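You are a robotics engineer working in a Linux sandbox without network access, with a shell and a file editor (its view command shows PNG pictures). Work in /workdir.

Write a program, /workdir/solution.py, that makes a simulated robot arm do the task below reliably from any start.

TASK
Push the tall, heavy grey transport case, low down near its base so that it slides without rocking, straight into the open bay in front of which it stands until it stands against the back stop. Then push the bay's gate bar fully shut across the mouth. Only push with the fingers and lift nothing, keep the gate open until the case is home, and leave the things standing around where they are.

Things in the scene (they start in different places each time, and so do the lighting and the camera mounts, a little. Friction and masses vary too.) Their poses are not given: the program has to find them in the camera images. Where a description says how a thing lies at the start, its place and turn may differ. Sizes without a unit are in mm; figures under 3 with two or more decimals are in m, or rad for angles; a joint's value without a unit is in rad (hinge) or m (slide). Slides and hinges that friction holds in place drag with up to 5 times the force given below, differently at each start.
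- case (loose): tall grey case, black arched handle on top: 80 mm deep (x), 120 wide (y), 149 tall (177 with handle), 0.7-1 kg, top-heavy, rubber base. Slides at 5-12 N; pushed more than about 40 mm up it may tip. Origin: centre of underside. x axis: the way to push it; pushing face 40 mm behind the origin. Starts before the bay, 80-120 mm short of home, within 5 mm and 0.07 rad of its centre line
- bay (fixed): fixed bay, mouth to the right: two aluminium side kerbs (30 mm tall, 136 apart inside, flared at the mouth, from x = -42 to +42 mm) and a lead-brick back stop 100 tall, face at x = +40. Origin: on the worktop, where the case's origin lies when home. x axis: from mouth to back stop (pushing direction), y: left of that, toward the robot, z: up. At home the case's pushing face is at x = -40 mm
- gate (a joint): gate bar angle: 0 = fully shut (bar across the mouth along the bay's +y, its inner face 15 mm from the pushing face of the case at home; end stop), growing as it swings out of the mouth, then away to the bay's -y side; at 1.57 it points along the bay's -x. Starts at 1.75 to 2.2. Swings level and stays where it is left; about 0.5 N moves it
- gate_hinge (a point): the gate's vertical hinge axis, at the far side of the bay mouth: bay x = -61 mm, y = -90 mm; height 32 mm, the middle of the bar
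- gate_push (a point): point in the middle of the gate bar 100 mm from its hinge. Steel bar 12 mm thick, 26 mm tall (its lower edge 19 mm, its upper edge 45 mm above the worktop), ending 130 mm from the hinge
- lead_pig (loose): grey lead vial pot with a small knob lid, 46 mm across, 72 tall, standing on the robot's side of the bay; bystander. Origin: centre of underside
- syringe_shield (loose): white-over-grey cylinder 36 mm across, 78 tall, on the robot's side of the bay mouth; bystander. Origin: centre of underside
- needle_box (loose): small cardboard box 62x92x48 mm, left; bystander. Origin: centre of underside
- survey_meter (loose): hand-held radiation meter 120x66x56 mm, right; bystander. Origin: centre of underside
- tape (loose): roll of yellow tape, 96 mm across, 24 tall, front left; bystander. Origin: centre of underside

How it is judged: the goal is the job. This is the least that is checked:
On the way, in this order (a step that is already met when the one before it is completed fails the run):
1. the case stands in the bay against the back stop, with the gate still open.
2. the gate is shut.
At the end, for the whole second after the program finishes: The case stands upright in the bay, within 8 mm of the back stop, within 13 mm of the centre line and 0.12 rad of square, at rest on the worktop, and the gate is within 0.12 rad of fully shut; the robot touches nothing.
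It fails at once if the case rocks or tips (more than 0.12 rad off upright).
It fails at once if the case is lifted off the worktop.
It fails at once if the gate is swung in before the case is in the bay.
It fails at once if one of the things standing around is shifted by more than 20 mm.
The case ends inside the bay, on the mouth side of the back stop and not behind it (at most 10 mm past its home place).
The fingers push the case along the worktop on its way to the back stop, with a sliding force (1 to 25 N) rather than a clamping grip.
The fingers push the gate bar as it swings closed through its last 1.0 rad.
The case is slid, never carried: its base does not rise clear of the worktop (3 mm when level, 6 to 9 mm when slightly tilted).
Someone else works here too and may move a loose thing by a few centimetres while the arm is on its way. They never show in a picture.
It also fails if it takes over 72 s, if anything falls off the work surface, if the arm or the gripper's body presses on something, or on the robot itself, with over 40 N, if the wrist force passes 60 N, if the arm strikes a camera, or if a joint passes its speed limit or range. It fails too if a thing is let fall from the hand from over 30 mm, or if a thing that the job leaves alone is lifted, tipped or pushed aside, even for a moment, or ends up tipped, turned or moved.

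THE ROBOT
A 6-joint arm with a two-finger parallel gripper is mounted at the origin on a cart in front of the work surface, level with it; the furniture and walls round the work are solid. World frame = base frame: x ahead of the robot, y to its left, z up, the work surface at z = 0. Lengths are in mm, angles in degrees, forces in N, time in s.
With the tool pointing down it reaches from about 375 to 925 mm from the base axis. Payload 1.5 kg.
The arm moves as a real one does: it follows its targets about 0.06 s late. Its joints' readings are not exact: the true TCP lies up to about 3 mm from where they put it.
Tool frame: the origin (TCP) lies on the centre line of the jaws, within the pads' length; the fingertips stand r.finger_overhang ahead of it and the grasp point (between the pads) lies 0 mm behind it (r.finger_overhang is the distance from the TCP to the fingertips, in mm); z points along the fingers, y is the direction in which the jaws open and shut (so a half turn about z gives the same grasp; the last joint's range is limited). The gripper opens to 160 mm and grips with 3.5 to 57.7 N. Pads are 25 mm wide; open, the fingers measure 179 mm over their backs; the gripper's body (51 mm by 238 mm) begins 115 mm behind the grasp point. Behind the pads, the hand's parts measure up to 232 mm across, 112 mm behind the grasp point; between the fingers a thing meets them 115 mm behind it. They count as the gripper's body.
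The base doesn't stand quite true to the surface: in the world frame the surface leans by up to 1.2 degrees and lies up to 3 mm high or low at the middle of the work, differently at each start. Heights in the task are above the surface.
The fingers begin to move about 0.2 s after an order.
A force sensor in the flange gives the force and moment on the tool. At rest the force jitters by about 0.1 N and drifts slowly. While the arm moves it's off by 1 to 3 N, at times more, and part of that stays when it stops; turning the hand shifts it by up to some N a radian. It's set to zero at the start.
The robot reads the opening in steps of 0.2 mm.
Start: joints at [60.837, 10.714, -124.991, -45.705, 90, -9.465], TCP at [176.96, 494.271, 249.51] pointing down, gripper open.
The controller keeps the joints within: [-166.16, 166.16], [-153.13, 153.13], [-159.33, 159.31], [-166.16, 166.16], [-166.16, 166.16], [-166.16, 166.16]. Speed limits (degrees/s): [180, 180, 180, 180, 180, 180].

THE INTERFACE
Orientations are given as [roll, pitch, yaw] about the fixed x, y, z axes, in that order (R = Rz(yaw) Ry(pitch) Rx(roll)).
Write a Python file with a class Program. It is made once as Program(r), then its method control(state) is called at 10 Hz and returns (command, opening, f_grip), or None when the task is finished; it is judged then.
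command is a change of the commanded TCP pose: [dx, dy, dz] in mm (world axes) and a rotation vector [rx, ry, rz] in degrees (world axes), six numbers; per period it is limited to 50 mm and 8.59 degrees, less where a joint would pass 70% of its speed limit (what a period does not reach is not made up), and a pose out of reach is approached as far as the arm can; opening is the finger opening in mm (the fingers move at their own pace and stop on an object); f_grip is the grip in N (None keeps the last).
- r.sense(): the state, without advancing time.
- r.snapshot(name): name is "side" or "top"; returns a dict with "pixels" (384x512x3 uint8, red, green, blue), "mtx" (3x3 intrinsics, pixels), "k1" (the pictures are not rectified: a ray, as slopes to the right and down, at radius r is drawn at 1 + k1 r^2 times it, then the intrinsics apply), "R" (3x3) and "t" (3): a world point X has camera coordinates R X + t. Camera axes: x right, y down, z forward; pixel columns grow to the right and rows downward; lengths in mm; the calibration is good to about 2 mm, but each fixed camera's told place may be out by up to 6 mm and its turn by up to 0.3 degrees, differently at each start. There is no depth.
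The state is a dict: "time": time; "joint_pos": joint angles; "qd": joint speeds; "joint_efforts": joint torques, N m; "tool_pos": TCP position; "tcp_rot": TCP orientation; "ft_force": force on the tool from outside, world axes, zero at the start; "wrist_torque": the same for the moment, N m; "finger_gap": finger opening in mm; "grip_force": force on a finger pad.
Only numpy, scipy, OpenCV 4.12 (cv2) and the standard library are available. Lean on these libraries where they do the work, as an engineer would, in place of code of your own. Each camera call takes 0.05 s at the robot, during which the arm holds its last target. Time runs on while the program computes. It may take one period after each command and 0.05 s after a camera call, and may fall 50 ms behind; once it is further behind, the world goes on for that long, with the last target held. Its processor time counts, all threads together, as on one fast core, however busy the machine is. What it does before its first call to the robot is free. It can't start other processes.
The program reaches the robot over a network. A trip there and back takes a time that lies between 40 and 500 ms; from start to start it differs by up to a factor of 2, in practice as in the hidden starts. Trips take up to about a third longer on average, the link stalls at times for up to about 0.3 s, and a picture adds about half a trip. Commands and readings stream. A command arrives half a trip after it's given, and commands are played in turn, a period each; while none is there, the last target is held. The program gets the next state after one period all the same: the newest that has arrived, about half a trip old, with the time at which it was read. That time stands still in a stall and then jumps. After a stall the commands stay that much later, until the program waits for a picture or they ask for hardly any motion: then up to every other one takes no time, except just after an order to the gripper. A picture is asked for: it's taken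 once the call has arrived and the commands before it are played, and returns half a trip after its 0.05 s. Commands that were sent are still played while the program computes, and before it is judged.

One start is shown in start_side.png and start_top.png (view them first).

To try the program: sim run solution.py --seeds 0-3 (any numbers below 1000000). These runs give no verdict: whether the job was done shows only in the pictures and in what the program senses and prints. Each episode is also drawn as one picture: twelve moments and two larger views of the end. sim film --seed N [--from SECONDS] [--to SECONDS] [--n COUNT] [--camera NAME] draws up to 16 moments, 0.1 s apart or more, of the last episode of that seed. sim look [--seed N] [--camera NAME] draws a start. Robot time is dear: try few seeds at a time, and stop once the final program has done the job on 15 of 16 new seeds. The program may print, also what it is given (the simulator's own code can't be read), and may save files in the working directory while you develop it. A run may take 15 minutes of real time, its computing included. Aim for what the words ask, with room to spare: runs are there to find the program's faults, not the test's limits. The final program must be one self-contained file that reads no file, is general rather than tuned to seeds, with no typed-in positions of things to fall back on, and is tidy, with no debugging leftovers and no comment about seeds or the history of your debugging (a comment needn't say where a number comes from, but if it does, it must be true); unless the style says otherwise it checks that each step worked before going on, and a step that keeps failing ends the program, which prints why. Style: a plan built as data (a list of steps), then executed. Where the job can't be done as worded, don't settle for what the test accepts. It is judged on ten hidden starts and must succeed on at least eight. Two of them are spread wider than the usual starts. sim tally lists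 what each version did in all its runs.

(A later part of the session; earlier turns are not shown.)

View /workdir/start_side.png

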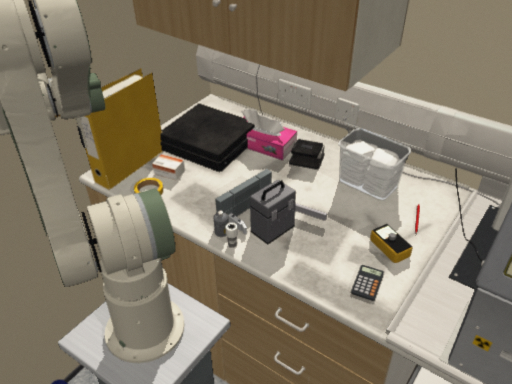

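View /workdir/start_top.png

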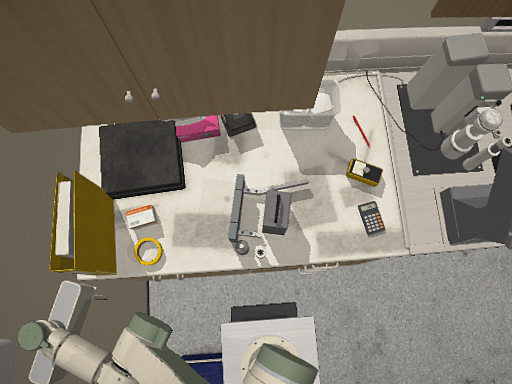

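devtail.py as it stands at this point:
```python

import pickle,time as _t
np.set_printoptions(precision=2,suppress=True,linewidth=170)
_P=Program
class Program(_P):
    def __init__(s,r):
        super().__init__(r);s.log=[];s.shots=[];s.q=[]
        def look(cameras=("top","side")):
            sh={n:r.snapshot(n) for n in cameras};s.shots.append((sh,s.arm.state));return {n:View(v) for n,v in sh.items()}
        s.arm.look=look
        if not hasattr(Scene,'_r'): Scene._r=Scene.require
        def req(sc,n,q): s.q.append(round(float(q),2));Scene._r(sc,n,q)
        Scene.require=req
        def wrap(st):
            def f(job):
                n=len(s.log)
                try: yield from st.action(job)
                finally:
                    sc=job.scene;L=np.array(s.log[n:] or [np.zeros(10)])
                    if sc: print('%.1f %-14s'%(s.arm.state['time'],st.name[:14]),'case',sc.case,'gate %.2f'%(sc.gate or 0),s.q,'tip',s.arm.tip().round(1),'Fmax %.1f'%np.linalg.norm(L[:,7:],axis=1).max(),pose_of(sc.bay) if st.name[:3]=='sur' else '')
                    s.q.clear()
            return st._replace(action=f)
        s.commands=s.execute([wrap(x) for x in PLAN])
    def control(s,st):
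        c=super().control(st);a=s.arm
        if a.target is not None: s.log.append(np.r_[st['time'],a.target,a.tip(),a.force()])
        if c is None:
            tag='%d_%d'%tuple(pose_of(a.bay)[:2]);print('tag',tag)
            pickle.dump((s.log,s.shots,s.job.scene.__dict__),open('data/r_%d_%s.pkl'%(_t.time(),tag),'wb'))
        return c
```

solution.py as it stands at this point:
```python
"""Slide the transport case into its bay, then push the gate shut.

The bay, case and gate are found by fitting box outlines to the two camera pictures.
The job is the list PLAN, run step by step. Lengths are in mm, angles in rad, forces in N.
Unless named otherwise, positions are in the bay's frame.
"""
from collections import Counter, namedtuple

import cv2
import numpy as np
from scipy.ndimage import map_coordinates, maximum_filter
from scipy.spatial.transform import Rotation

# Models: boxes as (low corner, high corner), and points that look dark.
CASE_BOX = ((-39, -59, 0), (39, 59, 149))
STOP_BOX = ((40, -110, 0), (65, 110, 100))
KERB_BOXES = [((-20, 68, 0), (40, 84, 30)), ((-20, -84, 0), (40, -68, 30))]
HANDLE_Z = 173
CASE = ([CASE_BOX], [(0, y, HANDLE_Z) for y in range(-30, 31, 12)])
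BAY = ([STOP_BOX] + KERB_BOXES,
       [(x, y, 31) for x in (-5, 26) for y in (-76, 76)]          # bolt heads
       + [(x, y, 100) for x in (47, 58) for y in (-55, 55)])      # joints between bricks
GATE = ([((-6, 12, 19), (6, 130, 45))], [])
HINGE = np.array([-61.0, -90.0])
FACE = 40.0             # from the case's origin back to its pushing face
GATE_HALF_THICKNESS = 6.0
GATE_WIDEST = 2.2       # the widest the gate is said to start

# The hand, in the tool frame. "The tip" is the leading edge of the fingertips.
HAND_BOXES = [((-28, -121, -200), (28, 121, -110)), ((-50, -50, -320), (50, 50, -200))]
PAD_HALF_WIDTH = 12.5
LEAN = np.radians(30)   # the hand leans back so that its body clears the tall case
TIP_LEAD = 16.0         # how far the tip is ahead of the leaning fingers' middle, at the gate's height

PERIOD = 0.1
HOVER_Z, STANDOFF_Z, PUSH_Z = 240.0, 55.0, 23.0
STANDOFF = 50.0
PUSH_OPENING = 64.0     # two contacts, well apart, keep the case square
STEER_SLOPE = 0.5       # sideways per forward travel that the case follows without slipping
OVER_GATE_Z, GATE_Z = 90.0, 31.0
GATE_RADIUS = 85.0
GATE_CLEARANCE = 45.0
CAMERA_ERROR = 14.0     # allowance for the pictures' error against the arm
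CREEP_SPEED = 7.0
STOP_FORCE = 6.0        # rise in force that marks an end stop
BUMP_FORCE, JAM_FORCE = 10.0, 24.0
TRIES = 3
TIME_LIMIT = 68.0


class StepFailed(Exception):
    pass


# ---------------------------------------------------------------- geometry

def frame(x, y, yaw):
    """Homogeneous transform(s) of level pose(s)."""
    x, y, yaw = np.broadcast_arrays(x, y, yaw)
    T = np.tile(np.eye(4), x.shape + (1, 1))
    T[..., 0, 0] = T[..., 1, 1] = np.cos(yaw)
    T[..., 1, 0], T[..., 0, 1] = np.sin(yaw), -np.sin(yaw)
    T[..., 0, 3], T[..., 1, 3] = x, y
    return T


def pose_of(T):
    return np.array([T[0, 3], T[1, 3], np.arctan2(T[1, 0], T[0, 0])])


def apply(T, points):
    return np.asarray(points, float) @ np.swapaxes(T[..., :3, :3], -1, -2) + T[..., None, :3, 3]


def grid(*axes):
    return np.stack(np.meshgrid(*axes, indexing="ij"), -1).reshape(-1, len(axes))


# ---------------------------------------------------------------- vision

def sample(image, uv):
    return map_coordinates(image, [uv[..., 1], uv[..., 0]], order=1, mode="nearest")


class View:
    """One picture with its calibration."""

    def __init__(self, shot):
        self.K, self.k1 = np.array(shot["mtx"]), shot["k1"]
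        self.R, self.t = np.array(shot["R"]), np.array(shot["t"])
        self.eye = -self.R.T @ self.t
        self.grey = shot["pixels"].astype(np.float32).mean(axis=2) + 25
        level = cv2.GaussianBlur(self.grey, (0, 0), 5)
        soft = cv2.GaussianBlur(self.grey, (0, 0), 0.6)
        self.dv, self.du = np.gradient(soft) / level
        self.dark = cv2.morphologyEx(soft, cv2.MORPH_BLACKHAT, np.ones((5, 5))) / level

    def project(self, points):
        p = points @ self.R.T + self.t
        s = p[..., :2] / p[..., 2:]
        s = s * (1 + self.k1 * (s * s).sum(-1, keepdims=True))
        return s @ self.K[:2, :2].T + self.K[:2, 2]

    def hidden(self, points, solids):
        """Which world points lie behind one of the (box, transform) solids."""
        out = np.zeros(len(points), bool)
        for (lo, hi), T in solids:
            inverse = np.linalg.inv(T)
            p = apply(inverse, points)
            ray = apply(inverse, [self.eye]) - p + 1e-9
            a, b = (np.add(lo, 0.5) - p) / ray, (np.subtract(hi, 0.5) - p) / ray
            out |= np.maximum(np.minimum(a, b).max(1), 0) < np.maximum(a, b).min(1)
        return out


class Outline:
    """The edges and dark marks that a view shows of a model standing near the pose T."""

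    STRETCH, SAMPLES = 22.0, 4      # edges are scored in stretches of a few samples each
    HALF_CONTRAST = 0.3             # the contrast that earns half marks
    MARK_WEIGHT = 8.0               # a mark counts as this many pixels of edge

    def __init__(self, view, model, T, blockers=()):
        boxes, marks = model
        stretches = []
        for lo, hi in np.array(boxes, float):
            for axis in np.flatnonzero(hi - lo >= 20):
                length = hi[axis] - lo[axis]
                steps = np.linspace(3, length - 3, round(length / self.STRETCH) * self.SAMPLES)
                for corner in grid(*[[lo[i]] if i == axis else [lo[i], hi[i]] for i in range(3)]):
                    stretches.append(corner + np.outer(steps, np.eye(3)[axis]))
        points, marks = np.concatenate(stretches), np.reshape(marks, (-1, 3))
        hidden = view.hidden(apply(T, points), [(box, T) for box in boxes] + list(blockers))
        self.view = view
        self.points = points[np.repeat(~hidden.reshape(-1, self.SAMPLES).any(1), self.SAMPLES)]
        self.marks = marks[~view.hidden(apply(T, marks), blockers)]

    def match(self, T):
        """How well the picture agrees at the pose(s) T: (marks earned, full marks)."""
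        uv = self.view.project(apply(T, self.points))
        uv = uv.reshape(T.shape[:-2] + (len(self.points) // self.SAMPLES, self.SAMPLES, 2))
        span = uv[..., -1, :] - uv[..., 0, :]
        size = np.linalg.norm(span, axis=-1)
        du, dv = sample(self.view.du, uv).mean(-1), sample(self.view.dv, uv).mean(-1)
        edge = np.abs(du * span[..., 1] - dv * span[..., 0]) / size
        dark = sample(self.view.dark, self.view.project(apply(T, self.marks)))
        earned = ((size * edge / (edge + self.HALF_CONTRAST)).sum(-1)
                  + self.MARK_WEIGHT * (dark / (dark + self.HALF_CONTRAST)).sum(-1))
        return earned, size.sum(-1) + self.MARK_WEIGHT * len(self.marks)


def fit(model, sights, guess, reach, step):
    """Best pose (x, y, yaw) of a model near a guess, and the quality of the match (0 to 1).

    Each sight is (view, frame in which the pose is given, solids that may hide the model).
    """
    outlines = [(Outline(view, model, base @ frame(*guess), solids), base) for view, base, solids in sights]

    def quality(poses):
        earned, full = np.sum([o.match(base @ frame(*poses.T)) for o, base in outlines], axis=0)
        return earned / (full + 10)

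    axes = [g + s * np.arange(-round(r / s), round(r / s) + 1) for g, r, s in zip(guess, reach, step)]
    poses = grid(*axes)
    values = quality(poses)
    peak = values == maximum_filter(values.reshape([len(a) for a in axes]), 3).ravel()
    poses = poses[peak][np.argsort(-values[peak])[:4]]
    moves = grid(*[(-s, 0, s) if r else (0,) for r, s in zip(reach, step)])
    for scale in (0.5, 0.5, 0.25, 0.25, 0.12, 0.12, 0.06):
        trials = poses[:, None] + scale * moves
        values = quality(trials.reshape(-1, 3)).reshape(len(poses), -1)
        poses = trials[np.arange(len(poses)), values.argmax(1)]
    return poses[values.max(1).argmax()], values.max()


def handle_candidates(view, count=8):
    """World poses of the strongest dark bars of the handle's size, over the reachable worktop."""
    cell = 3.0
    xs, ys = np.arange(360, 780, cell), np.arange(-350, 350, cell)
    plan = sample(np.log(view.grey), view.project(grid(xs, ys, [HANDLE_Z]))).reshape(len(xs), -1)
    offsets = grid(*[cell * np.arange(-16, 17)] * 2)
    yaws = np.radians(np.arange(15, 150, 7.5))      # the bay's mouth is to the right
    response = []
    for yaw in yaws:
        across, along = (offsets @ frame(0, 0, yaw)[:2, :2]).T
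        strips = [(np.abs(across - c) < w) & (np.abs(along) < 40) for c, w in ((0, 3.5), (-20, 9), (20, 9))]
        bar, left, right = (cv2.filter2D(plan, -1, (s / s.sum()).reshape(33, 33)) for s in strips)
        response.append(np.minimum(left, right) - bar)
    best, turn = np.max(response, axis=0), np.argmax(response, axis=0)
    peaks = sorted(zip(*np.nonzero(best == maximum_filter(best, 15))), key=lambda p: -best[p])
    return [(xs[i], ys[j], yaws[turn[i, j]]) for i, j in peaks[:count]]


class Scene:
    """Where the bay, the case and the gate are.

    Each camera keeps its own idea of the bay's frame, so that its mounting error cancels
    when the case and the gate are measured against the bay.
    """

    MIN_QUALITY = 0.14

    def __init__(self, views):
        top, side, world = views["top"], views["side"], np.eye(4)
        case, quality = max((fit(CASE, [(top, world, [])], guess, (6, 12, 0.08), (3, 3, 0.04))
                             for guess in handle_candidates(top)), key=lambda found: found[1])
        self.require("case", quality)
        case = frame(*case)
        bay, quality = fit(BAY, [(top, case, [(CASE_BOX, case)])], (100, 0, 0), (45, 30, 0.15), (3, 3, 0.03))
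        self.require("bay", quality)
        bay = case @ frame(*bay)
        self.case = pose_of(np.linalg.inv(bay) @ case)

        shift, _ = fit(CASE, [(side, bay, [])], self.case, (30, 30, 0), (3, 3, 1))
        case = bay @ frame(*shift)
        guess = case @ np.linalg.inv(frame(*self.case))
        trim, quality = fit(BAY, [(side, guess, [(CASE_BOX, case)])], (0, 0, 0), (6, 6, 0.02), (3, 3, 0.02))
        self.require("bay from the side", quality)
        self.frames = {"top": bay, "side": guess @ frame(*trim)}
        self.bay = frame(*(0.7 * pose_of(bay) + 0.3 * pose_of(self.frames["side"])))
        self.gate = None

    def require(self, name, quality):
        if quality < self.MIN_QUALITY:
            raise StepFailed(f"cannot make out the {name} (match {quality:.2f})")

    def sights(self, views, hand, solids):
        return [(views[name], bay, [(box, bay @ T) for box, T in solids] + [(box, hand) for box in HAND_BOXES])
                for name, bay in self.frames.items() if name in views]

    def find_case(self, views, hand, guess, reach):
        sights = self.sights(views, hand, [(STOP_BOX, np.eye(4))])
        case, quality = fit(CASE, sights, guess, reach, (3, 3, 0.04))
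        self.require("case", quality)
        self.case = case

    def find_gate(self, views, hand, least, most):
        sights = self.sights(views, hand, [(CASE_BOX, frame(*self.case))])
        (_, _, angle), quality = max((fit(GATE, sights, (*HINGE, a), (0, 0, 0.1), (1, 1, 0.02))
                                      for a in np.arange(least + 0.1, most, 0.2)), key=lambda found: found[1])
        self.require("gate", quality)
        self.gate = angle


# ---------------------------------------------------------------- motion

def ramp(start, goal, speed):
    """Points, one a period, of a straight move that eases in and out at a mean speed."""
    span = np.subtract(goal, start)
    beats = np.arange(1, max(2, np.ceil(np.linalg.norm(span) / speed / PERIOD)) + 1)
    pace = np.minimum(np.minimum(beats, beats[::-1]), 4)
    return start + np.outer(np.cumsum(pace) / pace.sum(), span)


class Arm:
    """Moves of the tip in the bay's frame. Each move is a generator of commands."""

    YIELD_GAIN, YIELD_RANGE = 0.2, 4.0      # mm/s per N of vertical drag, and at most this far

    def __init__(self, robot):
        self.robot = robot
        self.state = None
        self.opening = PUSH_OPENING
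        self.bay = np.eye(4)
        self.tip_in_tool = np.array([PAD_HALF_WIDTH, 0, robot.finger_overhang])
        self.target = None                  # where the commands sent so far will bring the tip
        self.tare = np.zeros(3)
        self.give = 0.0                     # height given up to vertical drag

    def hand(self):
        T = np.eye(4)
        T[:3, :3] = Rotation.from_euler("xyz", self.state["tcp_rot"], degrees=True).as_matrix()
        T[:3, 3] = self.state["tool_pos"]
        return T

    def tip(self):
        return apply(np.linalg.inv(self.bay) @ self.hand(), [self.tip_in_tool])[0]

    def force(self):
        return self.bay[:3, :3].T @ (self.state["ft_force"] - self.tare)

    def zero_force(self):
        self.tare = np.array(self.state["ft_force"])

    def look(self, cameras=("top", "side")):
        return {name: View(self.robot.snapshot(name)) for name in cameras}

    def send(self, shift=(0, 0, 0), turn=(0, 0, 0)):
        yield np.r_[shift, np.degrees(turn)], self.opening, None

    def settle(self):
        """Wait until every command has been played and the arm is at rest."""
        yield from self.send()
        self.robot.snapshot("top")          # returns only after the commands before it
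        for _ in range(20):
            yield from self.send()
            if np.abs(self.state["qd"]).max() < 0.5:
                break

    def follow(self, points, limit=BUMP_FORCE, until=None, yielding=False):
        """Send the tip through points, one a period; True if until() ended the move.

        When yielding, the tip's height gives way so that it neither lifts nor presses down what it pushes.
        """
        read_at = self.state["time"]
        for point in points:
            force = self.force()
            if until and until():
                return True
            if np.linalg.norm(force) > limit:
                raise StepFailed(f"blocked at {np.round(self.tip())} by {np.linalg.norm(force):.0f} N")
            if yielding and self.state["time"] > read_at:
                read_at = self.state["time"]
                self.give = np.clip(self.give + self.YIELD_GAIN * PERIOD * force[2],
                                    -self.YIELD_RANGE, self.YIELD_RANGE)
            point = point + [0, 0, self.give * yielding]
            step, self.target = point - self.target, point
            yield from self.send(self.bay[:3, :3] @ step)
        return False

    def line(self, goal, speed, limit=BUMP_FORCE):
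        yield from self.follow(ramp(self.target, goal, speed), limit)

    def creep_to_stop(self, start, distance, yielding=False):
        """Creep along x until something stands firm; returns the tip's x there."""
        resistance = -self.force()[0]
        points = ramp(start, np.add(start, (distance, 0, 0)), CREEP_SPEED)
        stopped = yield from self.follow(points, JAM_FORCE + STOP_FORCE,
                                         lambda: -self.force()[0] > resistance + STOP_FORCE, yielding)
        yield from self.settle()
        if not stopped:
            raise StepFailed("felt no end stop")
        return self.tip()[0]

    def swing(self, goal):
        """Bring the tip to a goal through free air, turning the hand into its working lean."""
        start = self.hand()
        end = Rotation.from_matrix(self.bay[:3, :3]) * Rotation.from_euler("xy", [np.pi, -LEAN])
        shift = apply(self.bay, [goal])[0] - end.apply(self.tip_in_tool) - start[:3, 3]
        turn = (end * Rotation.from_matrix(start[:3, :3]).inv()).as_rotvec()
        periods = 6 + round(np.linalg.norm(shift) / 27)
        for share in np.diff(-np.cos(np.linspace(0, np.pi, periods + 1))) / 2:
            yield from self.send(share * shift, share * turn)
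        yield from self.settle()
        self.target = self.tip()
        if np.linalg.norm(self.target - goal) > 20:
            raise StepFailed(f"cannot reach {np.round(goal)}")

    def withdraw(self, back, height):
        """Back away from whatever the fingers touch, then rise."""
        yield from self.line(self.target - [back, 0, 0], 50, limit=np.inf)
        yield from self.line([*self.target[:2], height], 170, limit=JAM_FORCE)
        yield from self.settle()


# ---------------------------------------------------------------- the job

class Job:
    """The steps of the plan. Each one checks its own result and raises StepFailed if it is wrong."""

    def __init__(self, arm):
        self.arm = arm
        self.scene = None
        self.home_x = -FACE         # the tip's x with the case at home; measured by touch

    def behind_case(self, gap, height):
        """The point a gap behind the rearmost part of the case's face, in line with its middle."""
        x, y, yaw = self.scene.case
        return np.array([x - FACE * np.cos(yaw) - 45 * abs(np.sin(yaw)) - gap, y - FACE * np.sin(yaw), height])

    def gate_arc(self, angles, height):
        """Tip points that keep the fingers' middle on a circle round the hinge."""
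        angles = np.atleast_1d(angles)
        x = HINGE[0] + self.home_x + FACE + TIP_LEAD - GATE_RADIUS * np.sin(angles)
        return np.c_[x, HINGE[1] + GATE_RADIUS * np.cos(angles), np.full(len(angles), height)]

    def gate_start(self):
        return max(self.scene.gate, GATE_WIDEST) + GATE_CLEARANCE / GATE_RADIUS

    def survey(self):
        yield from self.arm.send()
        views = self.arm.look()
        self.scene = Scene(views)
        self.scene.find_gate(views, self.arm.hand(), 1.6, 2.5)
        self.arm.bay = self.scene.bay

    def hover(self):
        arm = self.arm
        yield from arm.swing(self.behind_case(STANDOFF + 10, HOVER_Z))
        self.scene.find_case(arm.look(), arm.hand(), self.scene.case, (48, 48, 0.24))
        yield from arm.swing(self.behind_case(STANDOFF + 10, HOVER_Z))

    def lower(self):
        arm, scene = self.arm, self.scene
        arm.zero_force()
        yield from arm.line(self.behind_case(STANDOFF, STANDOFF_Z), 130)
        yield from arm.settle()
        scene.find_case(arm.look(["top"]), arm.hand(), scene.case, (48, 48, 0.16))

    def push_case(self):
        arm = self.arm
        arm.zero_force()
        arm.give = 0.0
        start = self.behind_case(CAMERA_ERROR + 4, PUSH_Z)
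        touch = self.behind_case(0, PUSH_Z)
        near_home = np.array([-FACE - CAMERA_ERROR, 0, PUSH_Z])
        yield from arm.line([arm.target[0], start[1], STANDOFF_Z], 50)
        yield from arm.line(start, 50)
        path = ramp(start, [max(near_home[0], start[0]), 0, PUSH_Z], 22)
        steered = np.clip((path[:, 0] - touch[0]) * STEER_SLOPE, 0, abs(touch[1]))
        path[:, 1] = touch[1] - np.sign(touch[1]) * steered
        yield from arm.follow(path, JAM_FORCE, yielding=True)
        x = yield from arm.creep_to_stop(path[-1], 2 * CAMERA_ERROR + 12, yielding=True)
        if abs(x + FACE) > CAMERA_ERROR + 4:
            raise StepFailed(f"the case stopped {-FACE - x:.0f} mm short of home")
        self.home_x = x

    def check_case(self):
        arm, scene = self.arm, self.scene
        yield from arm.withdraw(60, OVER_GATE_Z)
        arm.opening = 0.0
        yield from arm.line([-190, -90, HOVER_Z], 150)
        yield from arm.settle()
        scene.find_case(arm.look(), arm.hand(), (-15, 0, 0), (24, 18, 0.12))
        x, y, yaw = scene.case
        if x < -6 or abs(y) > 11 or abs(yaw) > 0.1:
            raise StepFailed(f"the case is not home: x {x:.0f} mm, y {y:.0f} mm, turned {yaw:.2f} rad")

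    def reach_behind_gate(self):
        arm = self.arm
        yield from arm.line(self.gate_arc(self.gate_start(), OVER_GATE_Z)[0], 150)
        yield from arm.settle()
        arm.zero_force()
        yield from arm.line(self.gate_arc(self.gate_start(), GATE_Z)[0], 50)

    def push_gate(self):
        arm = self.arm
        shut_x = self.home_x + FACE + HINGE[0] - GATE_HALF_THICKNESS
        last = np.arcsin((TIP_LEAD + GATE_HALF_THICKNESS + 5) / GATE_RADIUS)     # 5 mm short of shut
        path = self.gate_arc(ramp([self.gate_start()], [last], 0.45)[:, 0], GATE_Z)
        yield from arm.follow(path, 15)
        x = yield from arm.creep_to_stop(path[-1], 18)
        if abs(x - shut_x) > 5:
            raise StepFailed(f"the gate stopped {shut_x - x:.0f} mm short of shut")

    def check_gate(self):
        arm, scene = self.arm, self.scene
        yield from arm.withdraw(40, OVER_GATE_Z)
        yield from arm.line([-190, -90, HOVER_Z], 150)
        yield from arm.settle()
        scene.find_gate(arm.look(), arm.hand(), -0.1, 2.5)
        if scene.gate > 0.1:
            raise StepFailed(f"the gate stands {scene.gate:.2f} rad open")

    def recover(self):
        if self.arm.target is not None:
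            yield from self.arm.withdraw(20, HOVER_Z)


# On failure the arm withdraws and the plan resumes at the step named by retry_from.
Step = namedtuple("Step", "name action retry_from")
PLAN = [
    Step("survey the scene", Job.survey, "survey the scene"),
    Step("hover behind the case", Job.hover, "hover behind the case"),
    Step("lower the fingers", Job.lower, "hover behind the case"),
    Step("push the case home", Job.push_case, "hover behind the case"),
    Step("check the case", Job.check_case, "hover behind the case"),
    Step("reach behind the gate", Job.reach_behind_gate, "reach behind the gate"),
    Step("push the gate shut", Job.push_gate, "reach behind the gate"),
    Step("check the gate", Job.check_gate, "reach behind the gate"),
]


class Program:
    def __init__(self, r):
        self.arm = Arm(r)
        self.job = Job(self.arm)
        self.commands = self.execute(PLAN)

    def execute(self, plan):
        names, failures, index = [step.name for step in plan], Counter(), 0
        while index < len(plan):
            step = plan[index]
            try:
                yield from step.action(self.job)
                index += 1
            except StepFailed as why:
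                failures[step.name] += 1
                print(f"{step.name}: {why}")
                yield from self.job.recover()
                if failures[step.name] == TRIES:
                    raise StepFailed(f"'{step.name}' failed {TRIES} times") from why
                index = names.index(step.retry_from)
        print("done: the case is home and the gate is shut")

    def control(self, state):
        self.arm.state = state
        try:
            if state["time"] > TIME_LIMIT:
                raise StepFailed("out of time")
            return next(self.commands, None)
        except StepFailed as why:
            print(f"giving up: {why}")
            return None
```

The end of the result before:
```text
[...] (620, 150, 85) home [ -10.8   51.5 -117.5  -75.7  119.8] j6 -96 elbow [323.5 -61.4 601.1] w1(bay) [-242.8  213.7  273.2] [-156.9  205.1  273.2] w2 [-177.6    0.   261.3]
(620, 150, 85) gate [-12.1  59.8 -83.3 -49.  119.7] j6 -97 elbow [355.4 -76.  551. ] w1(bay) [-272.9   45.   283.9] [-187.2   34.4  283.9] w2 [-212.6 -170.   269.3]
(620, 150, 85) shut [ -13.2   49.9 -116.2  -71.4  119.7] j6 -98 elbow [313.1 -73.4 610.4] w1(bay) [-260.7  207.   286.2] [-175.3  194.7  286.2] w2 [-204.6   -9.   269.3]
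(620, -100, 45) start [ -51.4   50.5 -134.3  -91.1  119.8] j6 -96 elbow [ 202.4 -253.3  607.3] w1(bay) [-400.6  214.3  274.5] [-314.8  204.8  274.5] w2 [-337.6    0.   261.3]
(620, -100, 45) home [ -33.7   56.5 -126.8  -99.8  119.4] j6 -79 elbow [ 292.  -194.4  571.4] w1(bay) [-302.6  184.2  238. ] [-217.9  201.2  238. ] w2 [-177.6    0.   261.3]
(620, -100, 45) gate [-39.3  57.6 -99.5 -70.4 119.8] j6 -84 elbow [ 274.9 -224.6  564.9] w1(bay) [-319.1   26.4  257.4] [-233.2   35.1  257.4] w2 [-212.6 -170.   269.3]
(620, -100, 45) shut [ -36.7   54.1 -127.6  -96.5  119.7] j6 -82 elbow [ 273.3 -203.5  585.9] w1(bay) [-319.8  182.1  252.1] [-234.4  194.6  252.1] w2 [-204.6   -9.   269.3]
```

```bash
cd /workdir; sed -i '/^for bx,by,yaw/,$d' fk.py; cat >> fk.py <<'E'
print('min j3 seen',min(s['joint_pos'][2] for s in S))
for bx,by,yaw in [(551,77,60),(527,128,60),(510,130,55),(500,140,50),(490,160,47),(500,-100,50),(500,150,80)]:
  B=frame(bx,by,np.radians(yaw));o=[]
  for lean,roll in[(30,0),(17,0),(17,8),(17,14),(14,14)]:
    Z=B[:3,:3]@Ro.from_euler('yx',[-lean,roll],degrees=True).apply([0,0,-1])
    X=apply(B,[(-200,0,23)])[0]-11*Z
    r=least_squares(lambda q:np.r_[fk(q,p,SG)[0][-1]-X,300*(fk(q,p,SG)[1]-Z)],[-30,55,-140,-100,110.])
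    P=fk(r.x,p,SG)[0];o.append('j3 %.0f r %.0f z %.0f |'%(r.x[2],np.hypot(*P[2][:2]),P[2][2]))
  print((bx,by,yaw),*o)
E
python3 fk.py; sim film --seed 3 --from 9 --to 17 --n 4 --camera side
```

```text
1 [339.6 420.5 333.9  86.3 206.5 264.2] 2.5579538487363607e-13
-1 [ -39.2  370.7  314.2  114.2  187.8 -192.5] 43.658750552556086
min j3 seen -147.18756596444751
(551, 77, 60) j3 -147 r 225 z 283 | j3 -146 r 228 z 290 | j3 -140 r 267 z 315 | j3 -135 r 299 z 331 | j3 -135 r 301 z 333 |
(527, 128, 60) j3 -154 r 179 z 276 | j3 -153 r 188 z 285 | j3 -147 r 226 z 311 | j3 -142 r 257 z 327 | j3 -142 r 261 z 330 |
(510, 130, 55) j3 -161 r 132 z 270 | j3 -160 r 146 z 280 | j3 -155 r 183 z 307 | j3 -150 r 213 z 323 | j3 -149 r 218 z 326 |
(500, 140, 50) j3 -167 r 88 z 259 | j3 -165 r 111 z 273 | j3 -161 r 145 z 301 | j3 -157 r 174 z 317 | j3 -155 r 180 z 321 |
(490, 160, 47) j3 -189 r 54 z 249 | j3 -169 r 84 z 267 | j3 -166 r 115 z 294 | j3 -162 r 142 z 311 | j3 -161 r 150 z 316 |
(500, -100, 50) j3 -144 r 247 z 306 | j3 -146 r 235 z 303 | j3 -139 r 276 z 327 | j3 -134 r 308 z 341 | j3 -134 r 307 z 341 |
(500, 150, 80) j3 -140 r 268 z 307 | j3 -142 r 255 z 304 | j3 -136 r 296 z 327 | j3 -130 r 328 z 341 | j3 -130 r 327 z 341 |
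picture: /workdir/pics/part_0_3.png
```

```bash
cd /workdir; python3 - <<'E'
s=open('head2.py').read()
i=s.index("# The hand, in the tool");j=s.index("class StepFailed")
s=s[:i]+'''# The hand, in the tool frame. "The tip" is the middle of the fingertips' leading edges.
HAND_BOXES = [((-28, -121, -200), (28, 121, -110)), ((-50, -50, -320), (50, 50, -200))]
PAD_HALF_WIDTH, FINGER_THICKNESS = 12.5, 9.5
TIP_LEAD = 15.0         # how far the tip is ahead of the middle of the fingers
WRIST_LENGTH = 275.0    # from the tip back to the wrist
WRIST_RADIUS = 440.0    # any nearer to the base axis and the arm folds up tightly
LEAN = np.radians(18)   # the hand leans back so that its body clears the tall case
MAX_TILT = 24           # degrees that the hand may also tilt away from the robot, to keep the wrist out
GATE_TILT = -12         # degrees, where there is room: lifts the body's far end over things at the back

PERIOD = 0.1
HOVER_Z, STANDOFF_Z, STANDOFF = 240.0, 55.0, 50.0
PUSH_Z, FLOOR_GAP = 22.0, 11.0
PUSH_OPENING = 64.0     # two contacts, well apart, keep the case square
MAX_STAGGER = 11.0      # how far a tilted hand's fingertips may be above and below the tip
STEER_SLOPE = 0.6       # sideways per forward travel when centring the case
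LOOKOUT = (-210.0, -40.0, 260.0)    # with the tip here, the cameras see the bay
OVER_GATE_Z, GATE_Z = 90.0, 31.0
GATE_RADIUS, GATE_CLEARANCE = 85.0, 45.0
CAMERA_ERROR = 15.0     # allowance for the pictures' error against the arm
TOUCH_FORCE, STOP_FORCE = 2.5, 5.0  # rises in force that mark a touch and an end stop
BUMP_FORCE, JAM_FORCE = 10.0, 30.0
TRIES = 3
TIME_LIMIT = 70.0


'''+s[j:]
i=s.index("    MIN_QUALITY")
s=s[:i]+'''    def __init__(self, views):
        top, side, world = views["top"], views["side"], np.eye(4)
        case, quality = max((fit(CASE, [(top, world, [])], guess, (6, 12, 0.08), (3, 3, 0.04))
                             for guess in handle_candidates(top)), key=lambda found: found[1])
        require_match("case", quality)
        case = frame(*case)
        bay, quality = fit(BAY, [(top, case, [(CASE_BOX, case)])], (100, 0, 0), (45, 30, 0.15), (3, 3, 0.03))
        require_match("bay", quality)
        bay = case @ frame(*bay)
        self.case = pose_of(np.linalg.inv(bay) @ case)
        self.gate = None

        shifted, _ = fit(CASE, [(side, bay, [])], self.case, (30, 30, 0), (3, 3, 1))
        case = bay @ frame(*shifted)
        guess = case @ np.linalg.inv(frame(*self.case))
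        trim, quality = fit(BAY, [(side, guess, [(CASE_BOX, case)])], (0, 0, 0), (6, 6, 0.02), (3, 3, 0.02))
        require_match("bay from the side", quality)
        self.frames = {"top": bay, "side": guess @ frame(*trim)}
        self.bay = frame(*(0.7 * pose_of(bay) + 0.3 * pose_of(self.frames["side"])))

    def sights(self, views, hand, solid):
        box, T = solid
        return [(view, self.frames[name], [(box, self.frames[name] @ T)] + [(part, hand) for part in HAND_BOXES])
                for name, view in views.items()]

    def match_case(self, views, hand, guess, reach):
        return fit(CASE, self.sights(views, hand, (STOP_BOX, np.eye(4))), guess, reach, (3, 3, 0.04))

    def find_case(self, views, hand, guess, reach):
        case, quality = self.match_case(views, hand, guess, reach)
        require_match("case", quality)
        self.case = case

    def find_gate(self, views, hand, least, most):
        sights = self.sights(views, hand, (CASE_BOX, frame(*self.case)))
        pose, quality = max((fit(GATE, sights, (*HINGE, angle), (0, 0, 0.1), (1, 1, 0.02))
                             for angle in np.arange(least + 0.1, most, 0.2)), key=lambda found: found[1])
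        require_match("gate", quality, 0.1)
        self.gate = pose[2]
'''
s=s.replace('''class Scene:''','''def require_match(name, quality, least=0.15):
    if quality < least:
        raise StepFailed(f"cannot make out the {name} (match {quality:.2f})")


class Scene:''')
open('head3.py','w').write(s)
E
cat > tail.py <<'E'


# ---------------------------------------------------------------- motion

def ramp(start, goal, speed):
    """Points, one a period, of a straight move that eases in and out at a mean speed."""
    span = np.subtract(goal, start)
    beats = np.arange(1, max(2, np.ceil(np.linalg.norm(span) / speed / PERIOD)) + 1)
    pace = np.minimum(np.minimum(beats, beats[::-1]), 4)
    return start + np.outer(np.cumsum(pace) / pace.sum(), span)


class Arm:
    """Moves of the tip in the bay's frame. Each move is a generator of commands."""

    YIELD_GAIN, YIELD_RANGE = 0.3, 4.0      # mm/s per N of vertical drag, and at most this far

    def __init__(self, robot):
        self.robot = robot
        self.state = None
        self.opening = PUSH_OPENING
        self.bay = np.eye(4)
        self.tip_in_tool = np.array([PAD_HALF_WIDTH, 0, robot.finger_overhang])
        self.target = None                  # where the commands sent so far will bring the tip
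        self.tare = np.zeros(3)
        self.give = 0.0                     # height given up to vertical drag

    def hand(self):
        T = np.eye(4)
        T[:3, :3] = Rotation.from_euler("xyz", self.state["tcp_rot"], degrees=True).as_matrix()
        T[:3, 3] = self.state["tool_pos"]
        return T

    def tip(self):
        return apply(np.linalg.inv(self.bay) @ self.hand(), [self.tip_in_tool])[0]

    def force(self):
        return self.bay[:3, :3].T @ (self.state["ft_force"] - self.tare)

    def resistance(self):
        return -self.force()[0]

    def zero_force(self):
        self.tare, self.give = np.array(self.state["ft_force"]), 0.0

    def look(self, cameras=("top", "side")):
        return {name: View(self.robot.snapshot(name)) for name in cameras}

    def attitude(self, tilt):
        """The hand's working orientation: both fingertips in one plane across the bay."""
        return Rotation.from_matrix(self.bay[:3, :3]) * Rotation.from_euler("xyx", [np.pi, -LEAN, tilt])

    def tilt_for(self, points, least):
        """The smallest tilt, from least degrees up, that keeps the wrist well out at all the points."""
        for tilt in np.radians(np.arange(least, MAX_TILT + 1)):
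            wrists = apply(self.bay, points) - self.attitude(tilt).apply([0, 0, WRIST_LENGTH])
            if np.hypot(*wrists.T[:2]).min() >= WRIST_RADIUS:
                break
        return tilt

    def send(self, shift=(0, 0, 0), turn=(0, 0, 0)):
        yield np.r_[shift, np.degrees(turn)], self.opening, None

    def settle(self):
        """Wait until every command has been played and the arm is at rest."""
        yield from self.send()
        self.robot.snapshot("top")          # returns only after the commands before it
        for _ in range(20):
            yield from self.send()
            if np.abs(self.state["qd"]).max() < 0.5:
                break

    def follow(self, points, limit=BUMP_FORCE, until=None, yielding=False):
        """Send the tip through points, one a period; True if until() ended the move.

        When yielding, the tip's height gives way so that it neither lifts nor presses down what it pushes.
        """
        read_at = -np.inf
        for point in points:
            while until and self.state["time"] == read_at:      # never feel for a thing on stale readings
                yield from self.send()
            if until and until():
                return True
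            force = self.force()
            if np.linalg.norm(force) > limit:
                raise StepFailed(f"blocked at {np.round(self.tip())} by {np.linalg.norm(force):.0f} N")
            if yielding and self.state["time"] > read_at:
                self.give = np.clip(self.give + self.YIELD_GAIN * PERIOD * force[2],
                                    -self.YIELD_RANGE, self.YIELD_RANGE)
            read_at = self.state["time"]
            point = point + [0, 0, self.give * yielding]
            step, self.target = point - self.target, point
            yield from self.send(self.bay[:3, :3] @ step)
        return False

    def line(self, goal, speed, limit=BUMP_FORCE):
        yield from self.follow(ramp(self.target, goal, speed), limit)

    def feel(self, distance, speed, threshold, yielding=False):
        """Advance along x until the resistance passes a threshold; returns the tip's x there, or None."""
        start = self.target - [0, 0, self.give * yielding]
        felt = yield from self.follow(ramp(start, start + [distance, 0, 0], speed), JAM_FORCE,
                                      lambda: self.resistance() > threshold, yielding)
        return self.tip()[0] if felt else None

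    def swing(self, goal, tilt):
        """Swing the tip round the base to a goal through free air, turning the hand to its attitude."""
        start, attitude = self.hand(), self.attitude(tilt)
        ends = np.array([start[:3, 3], apply(self.bay, [goal])[0] - attitude.apply(self.tip_in_tool)])
        turn = (attitude * Rotation.from_matrix(start[:3, :3]).inv()).as_rotvec()
        periods = 6 + round(max(np.linalg.norm(ends[1] - ends[0]) / 25, np.linalg.norm(turn) / 0.05))
        shares = (1 - np.cos(np.linspace(0, np.pi, periods + 1))) / 2
        radius, bearing, z = (np.interp(shares, (0, 1), pair) for pair in (
            np.hypot(ends[:, 0], ends[:, 1]), np.arctan2(ends[:, 1], ends[:, 0]), ends[:, 2]))
        path = np.c_[radius * np.cos(bearing), radius * np.sin(bearing), z]
        for shift, share in zip(np.diff(path, axis=0), np.diff(shares)):
            yield from self.send(shift, share * turn)
        yield from self.settle()
        self.target = self.tip()
        if np.linalg.norm(self.target - goal) > 25:
            raise StepFailed(f"cannot reach {np.round(goal)}")

    def withdraw(self, back, height):
        """Back away from whatever the fingers touch, then rise."""
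        yield from self.line(self.target - [back, 0, 0], 50, limit=np.inf)
        yield from self.line([*self.target[:2], height], 150, limit=np.inf)
        yield from self.settle()


# ---------------------------------------------------------------- the job

class Job:
    """The steps of the plan. Each one checks its own result and raises StepFailed if it is wrong."""

    def __init__(self, arm):
        self.arm = arm
        self.scene = None
        self.push_z = PUSH_Z
        self.home_x = -FACE         # the tip's x with the case at home; measured by touch

    def behind_case(self, gap, height):
        """The tip point in line with the middle of the case's face, a gap before a finger touches it."""
        x, y, yaw = self.scene.case
        skew = (self.arm.opening / 2 + FINGER_THICKNESS) * abs(np.tan(yaw))
        return np.array([x - FACE * np.cos(yaw) - skew - gap, y - FACE * np.sin(yaw), height])

    def gate_arc(self, angles, height):
        """Tip points that keep the middle of the fingers on a circle round the hinge."""
        x = HINGE[0] + self.home_x + FACE + TIP_LEAD - GATE_RADIUS * np.sin(angles)
        return np.stack(np.broadcast_arrays(x, HINGE[1] + GATE_RADIUS * np.cos(angles), height), -1)

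    def gate_start(self):
        return max(self.scene.gate, GATE_WIDEST) + GATE_CLEARANCE / GATE_RADIUS

    def go_to_lookout(self):
        points = np.vstack([LOOKOUT, self.gate_arc(np.linspace(0, np.pi, 7), GATE_Z)])
        self.arm.opening = 0.0
        yield from self.arm.swing(LOOKOUT, self.arm.tilt_for(points, GATE_TILT))

    def survey(self):
        yield from self.arm.send()
        views = self.arm.look()
        self.scene = Scene(views)
        self.scene.find_gate(views, self.arm.hand(), 1.6, 2.5)
        self.arm.bay = self.scene.bay

    def hover(self):
        """Go above the pushing place and look again, as the case may have been moved meanwhile."""
        arm, scene = self.arm, self.scene
        tilt = arm.tilt_for([self.behind_case(STANDOFF, 0), (-FACE, 0, 0)], 0)
        spread = min(PUSH_OPENING / 2 + FINGER_THICKNESS, MAX_STAGGER / max(np.sin(tilt), 1e-3))
        arm.opening = 2 * (spread - FINGER_THICKNESS)
        self.push_z = max(PUSH_Z, FLOOR_GAP + spread * np.sin(tilt) + 2 * PAD_HALF_WIDTH * np.sin(LEAN))
        yield from arm.swing(self.behind_case(STANDOFF + 10, HOVER_Z), tilt)
        scene.find_case(arm.look(), arm.hand(), scene.case, (48, 48, 0.24))
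        yield from arm.swing(self.behind_case(STANDOFF + 10, HOVER_Z), tilt)

    def lower(self):
        arm, scene = self.arm, self.scene
        arm.zero_force()
        yield from arm.line(self.behind_case(STANDOFF, STANDOFF_Z), 130)
        yield from arm.settle()
        case, quality = scene.match_case(arm.look(["top"]), arm.hand(), scene.case, (48, 48, 0.16))
        # From here the elbow can hide the case, so only a clear match counts as news.
        if quality > 0.25 and np.any(np.abs(case - scene.case) > (7, 7, 0.1)):
            scene.case = case
            raise StepFailed("the case has been moved")

    def push_case(self):
        arm = self.arm
        arm.zero_force()
        yield from arm.line(self.behind_case(CAMERA_ERROR, self.push_z), 50)
        yield from arm.settle()
        if (yield from arm.feel(2 * CAMERA_ERROR + 8, 10, TOUCH_FORCE, yielding=True)) is None:
            raise StepFailed("did not feel the case")

        start = np.array([*arm.target[:2], self.push_z])
        path = ramp(start, [max(start[0], -FACE - CAMERA_ERROR), 0, self.push_z], 15)
        centred = np.minimum((path[:, 0] - start[0]) * STEER_SLOPE, abs(start[1]))
        path[:, 1] = start[1] - np.sign(start[1]) * centred
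        yield from arm.follow(path, JAM_FORCE, yielding=True)
        yield from arm.settle()

        x = yield from arm.feel(2 * CAMERA_ERROR + 12, 6, arm.resistance() + STOP_FORCE + 1, yielding=True)
        if x is None:
            raise StepFailed("did not feel the back stop")
        yield from arm.settle()
        self.home_x = arm.tip()[0]

    def check_case(self):
        arm, scene = self.arm, self.scene
        yield from arm.withdraw(60, OVER_GATE_Z)
        yield from self.go_to_lookout()
        scene.find_case(arm.look(), arm.hand(), (-15, 0, 0), (24, 18, 0.12))
        x, y, yaw = scene.case
        if x < -6 or abs(y) > 12 or abs(yaw) > 0.11:
            raise StepFailed(f"the case is not home: x {x:.0f} mm, y {y:.0f} mm, turned {yaw:.2f} rad")

    def reach_behind_gate(self):
        arm = self.arm
        arm.zero_force()
        yield from arm.line(self.gate_arc(self.gate_start(), OVER_GATE_Z), 150)
        yield from arm.line(self.gate_arc(self.gate_start(), GATE_Z), 45)

    def push_gate(self):
        arm = self.arm
        shut_x = self.home_x + FACE + HINGE[0] - GATE_HALF_THICKNESS
        last = np.arcsin((TIP_LEAD + GATE_HALF_THICKNESS + 5) / GATE_RADIUS)     # 5 mm short of shut
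        yield from arm.follow(self.gate_arc(ramp([self.gate_start()], [last], 0.45)[:, 0], GATE_Z), 15)
        yield from arm.settle()
        x = yield from arm.feel(16, 4, arm.resistance() + STOP_FORCE)
        if x is None:
            raise StepFailed("did not feel the gate's end stop")
        if x < shut_x - 4:
            raise StepFailed(f"the gate stopped {shut_x - x:.0f} mm short of shut")

    def check_gate(self):
        arm, scene = self.arm, self.scene
        yield from arm.withdraw(40, OVER_GATE_Z)
        yield from self.go_to_lookout()
        scene.find_gate(arm.look(), arm.hand(), -0.1, 2.5)
        if scene.gate > 0.11:
            raise StepFailed(f"the gate stands {scene.gate:.2f} rad open")

    def recover(self):
        """Take the fingers clear of everything."""
        if self.arm.target is not None and self.arm.target[2] < HOVER_Z - 30:
            yield from self.arm.withdraw(25, HOVER_Z)


# After a failed step the arm withdraws and the plan resumes at retry_from, if there is time for that.
Step = namedtuple("Step", "name action seconds retry_from")
PLAN = [
    Step("survey", Job.survey, 2, "survey"),
    Step("hover behind the case", Job.hover, 4, "hover behind the case"),
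    Step("lower the fingers", Job.lower, 3, "hover behind the case"),
    Step("push the case home", Job.push_case, 9, "hover behind the case"),
    Step("check the case", Job.check_case, 4, "hover behind the case"),
    Step("reach behind the gate", Job.reach_behind_gate, 3, "reach behind the gate"),
    Step("push the gate shut", Job.push_gate, 9, "reach behind the gate"),
    Step("check the gate", Job.check_gate, 4, "reach behind the gate"),
]


class Program:
    def __init__(self, r):
        self.arm = Arm(r)
        self.job = Job(self.arm)
        self.commands = self.execute(PLAN)

    def execute(self, plan):
        names, failures, index = [step.name for step in plan], Counter(), 0
        while index < len(plan):
            step = plan[index]
            try:
                yield from step.action(self.job)
                index += 1
            except StepFailed as why:
                print(f"{step.name}: {why}")
                yield from self.job.recover()
                failures[step.name] += 1
                index = names.index(step.retry_from)
                if failures[step.name] == TRIES:
                    print(f"giving up: '{step.name}' failed {TRIES} times")
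                    return
                if self.arm.state["time"] + sum(s.seconds for s in plan[index:]) > TIME_LIMIT:
                    print("giving up: no time left to try again")
                    return
        print("done: the case is home and the gate is shut")

    def control(self, state):
        self.arm.state = state
        if state["time"] > TIME_LIMIT:
            print("giving up: out of time")
            return None
        return next(self.commands, None)
E
cat head3.py tail.py > solution.py
python3 - <<'E'
s=open('devtail.py').read()
i=s.index("        if not hasattr");j=s.index("        def wrap")
s=s[:i]+'''        global fit
        def fit2(m,sights,g,r,st):
            p,q=_fit(m,sights,g,r,st)
            if r[0]>=24 or (m is GATE and abs(g[2])<.05): s.q.append(round(float(q),2))
            if len(sights)==1 and r[0]==48: s.q.append(p.round(2).tolist())
            return p,q
        fit=fit2
'''+s[j:]
s=s.replace("_P=Program","_P=Program;_fit=fit").replace("np.zeros(10)","np.zeros(11)").replace("L[:,7:]","L[:,7:10]").replace("a.force()])","a.force(),st['joint_pos'][2]])")
s=s.replace(",pose_of(sc.bay) if st.name[:3]=='sur' else ''",",pose_of(sc.bay) if st.name[:3]=='sur' else 'j3 %.0f op %.0f'%(L[:,10].min(),s.arm.opening)")
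open('devtail.py','w').write(s)
E
cat solution.py devtail.py > dev.py; sim run dev.py --seeds 16-19
```

```text
seed 16: ran (43.78 s, 1.94 s of it while the program computed)
  peaks (forces smoothed over 0.04 s; joint_speed as a share of its limit): {'wrist_N': 17.9, 'joint_speed': 0.31}
  printed:
    0.1 survey         case [-97.64  -5.     0.03] gate 2.10 [0.4, 0.43] tip [243.1 575.6 230.7] Fmax 0.0 [584.49  25.91   1.11]
    7.3 hover behind t case [-96.5   -4.25   0.04] gate 2.10 [0.43] tip [-198.    -5.9  240. ] Fmax 1.8 j3 -126 op 64
    9.3 lower the fing case [-96.5   -4.25   0.04] gate 2.10 [0.42, [-97.61, -4.97, 0.03]] tip [-188.2   -6.5   55.8] Fmax 5.5 j3 -134 op 64
    23.2 push the case  case [-96.5   -4.25   0.04] gate 2.10 [] tip [-35.7  -0.5  20.9] Fmax 15.5 j3 -134 op 64
    27.1 check the case case [-0.54 -1.14 -0.04] gate 2.10 [0.31] tip [-209.9  -40.9  260.9] Fmax 18.0 j3 -134 op 0
    30.6 reach behind t case [-0.54 -1.14 -0.04] gate 2.10 [] tip [ -75.6 -168.    33.7] Fmax 3.2 j3 -131 op 0
    38.5 push the gate  case [-0.54 -1.14 -0.04] gate 2.10 [] tip [-62.7  -9.6  31.3] Fmax 8.3 j3 -136 op 0
    42.1 check the gate case [-0.54 -1.14 -0.04] gate -0.02 [0.31] tip [-209.7  -40.7  261. ] Fmax 12.7 j3 -141 op 0
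    done: the case is home and the gate is shut
    tag 584_25
seed 17: ran (44.02 s, 2.14 s of it while the program computed)
  peaks (forces smoothed over 0.04 s; joint_speed as a share of its limit): {'wrist_N': 11.88, 'joint_speed': 0.29}
  printed:
    0.1 survey         case [-96.1    0.45  -0.03] gate 1.87 [0.31, 0.38] tip [421.7 532.3 230.7] Fmax 0.0 [546.67 -69.92   1.24]
    7.7 hover behind t case [-96.1    0.84  -0.02] gate 1.87 [0.36] tip [-197.1    1.5  240. ] Fmax 1.0 j3 -116 op 64
    9.6 lower the fing case [-96.1    0.84  -0.02] gate 1.87 [0.34, [-94.6, -0.84, 0.02]] tip [-187.3    1.1   55.5] Fmax 4.5 j3 -125 op 64
    23.4 push the case  case [-96.1    0.84  -0.02] gate 1.87 [] tip [-35.8  -0.3  23.4] Fmax 11.6 j3 -130 op 64
    27.4 check the case case [-0.36 -3.93 -0.02] gate 1.87 [0.29] tip [-210.   -40.5  260.8] Fmax 12.1 j3 -130 op 0
    30.9 reach behind t case [-0.36 -3.93 -0.02] gate 1.87 [] tip [ -76.  -168.5   40.6] Fmax 3.6 j3 -119 op 0
    38.7 push the gate  case [-0.36 -3.93 -0.02] gate 1.87 [] tip [-62.8  -9.5  31.1] Fmax 7.2 j3 -136 op 0
    42.4 check the gate case [-0.36 -3.93 -0.02] gate -0.02 [0.23] tip [-210.   -40.7  261.1] Fmax 9.5 j3 -137 op 0
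    done: the case is home and the gate is shut
    tag 546_-69
seed 18: ran (40.36 s, 1.98 s of it while the program computed)
  peaks (forces smoothed over 0.04 s; joint_speed as a share of its limit): {'wrist_N': 21.72, 'joint_speed': 0.37}
  printed:
    0.1 survey         case [-82.     0.79   0.  ] gate 2.03 [0.38, 0.35] tip [117.3 497.1 230.7] Fmax 0.0 [529.38 129.59   0.99]
    6.8 hover behind t case [-82.75   2.29   0.01] gate 2.03 [0.38] tip [-183.1    1.8  239.9] Fmax 1.9 j3 -136 op 64
    8.8 lower the fing case [-82.75   2.29   0.01] gate 2.03 [0.33, [-82.0, 0.61, 0.0]] tip [-173.     1.3   55.5] Fmax 1.9 j3 -148 op 64
    19.7 push the case  case [-82.75   2.29   0.01] gate 2.03 [] tip [-44.7  -0.1  26.9] Fmax 20.5 j3 -148 op 64
    23.9 check the case case [-2.07 -1.32 -0.02] gate 2.03 [0.31] tip [-209.7  -40.3  260.3] Fmax 22.4 j3 -143 op 0
    27.4 reach behind t case [-2.07 -1.32 -0.02] gate 2.03 [] tip [ -84.8 -168.    33. ] Fmax 2.6 j3 -136 op 0
    35.0 push the gate  case [-2.07 -1.32 -0.02] gate 2.03 [] tip [-71.6  -9.3  31.1] Fmax 8.7 j3 -144 op 0
    38.7 check the gate case [-2.07 -1.32 -0.02] gate 0.00 [0.32] tip [-209.4  -40.2  260.8] Fmax 12.9 j3 -148 op 0
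    done: the case is home and the gate is shut
    tag 529_129
seed 19: ran (42.38 s, 1.75 s of it while the program computed)
  peaks (forces smoothed over 0.04 s; joint_speed as a share of its limit): {'wrist_N': 22.1, 'joint_speed': 0.34}
  printed:
    0.1 survey         case [-108.85    2.18    0.01] gate 1.91 [0.37, 0.39] tip [ 96.  526.4 234.3] Fmax 0.0 [562.44 129.74   0.98]
    6.9 hover behind t case [-109.96    2.      0.  ] gate 1.91 [0.39] tip [-210.2    1.8  239.9] Fmax 1.0 j3 -138 op 64
    8.9 lower the fing case [-109.96    2.      0.  ] gate 1.91 [0.31, [-109.21, 1.82, 0.02]] tip [-200.     1.2   55.5] Fmax 1.9 j3 -148 op 64
    21.7 push the case  case [-109.96    2.      0.  ] gate 1.91 [] tip [-46.1  -0.1  24.1] Fmax 23.0 j3 -148 op 64
    25.9 check the case case [-1.89 -0.18 -0.02] gate 1.91 [0.31] tip [-209.7  -39.9  260. ] Fmax 22.3 j3 -142 op 0
    29.4 reach behind t case [-1.89 -0.18 -0.02] gate 1.91 [] tip [ -86.3 -168.3   34. ] Fmax 2.2 j3 -138 op 0
    37.0 push the gate  case [-1.89 -0.18 -0.02] gate 1.91 [] tip [-72.9  -9.6  31.4] Fmax 8.3 j3 -141 op 0
    40.7 check the gate case [-1.89 -0.18 -0.02] gate 0.00 [0.26] tip [-209.5  -40.7  261.1] Fmax 13.4 j3 -146 op 0
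    done: the case is home and the gate is shut
    tag 562_129
seed 16 drawn, picture: /workdir/pics/film_34_16.png
seed 17 drawn, picture: /workdir/pics/film_34_17.png
seed 18 drawn, picture: /workdir/pics/film_34_18.png
seed 19 drawn, picture: /workdir/pics/film_34_19.png
4 run
```

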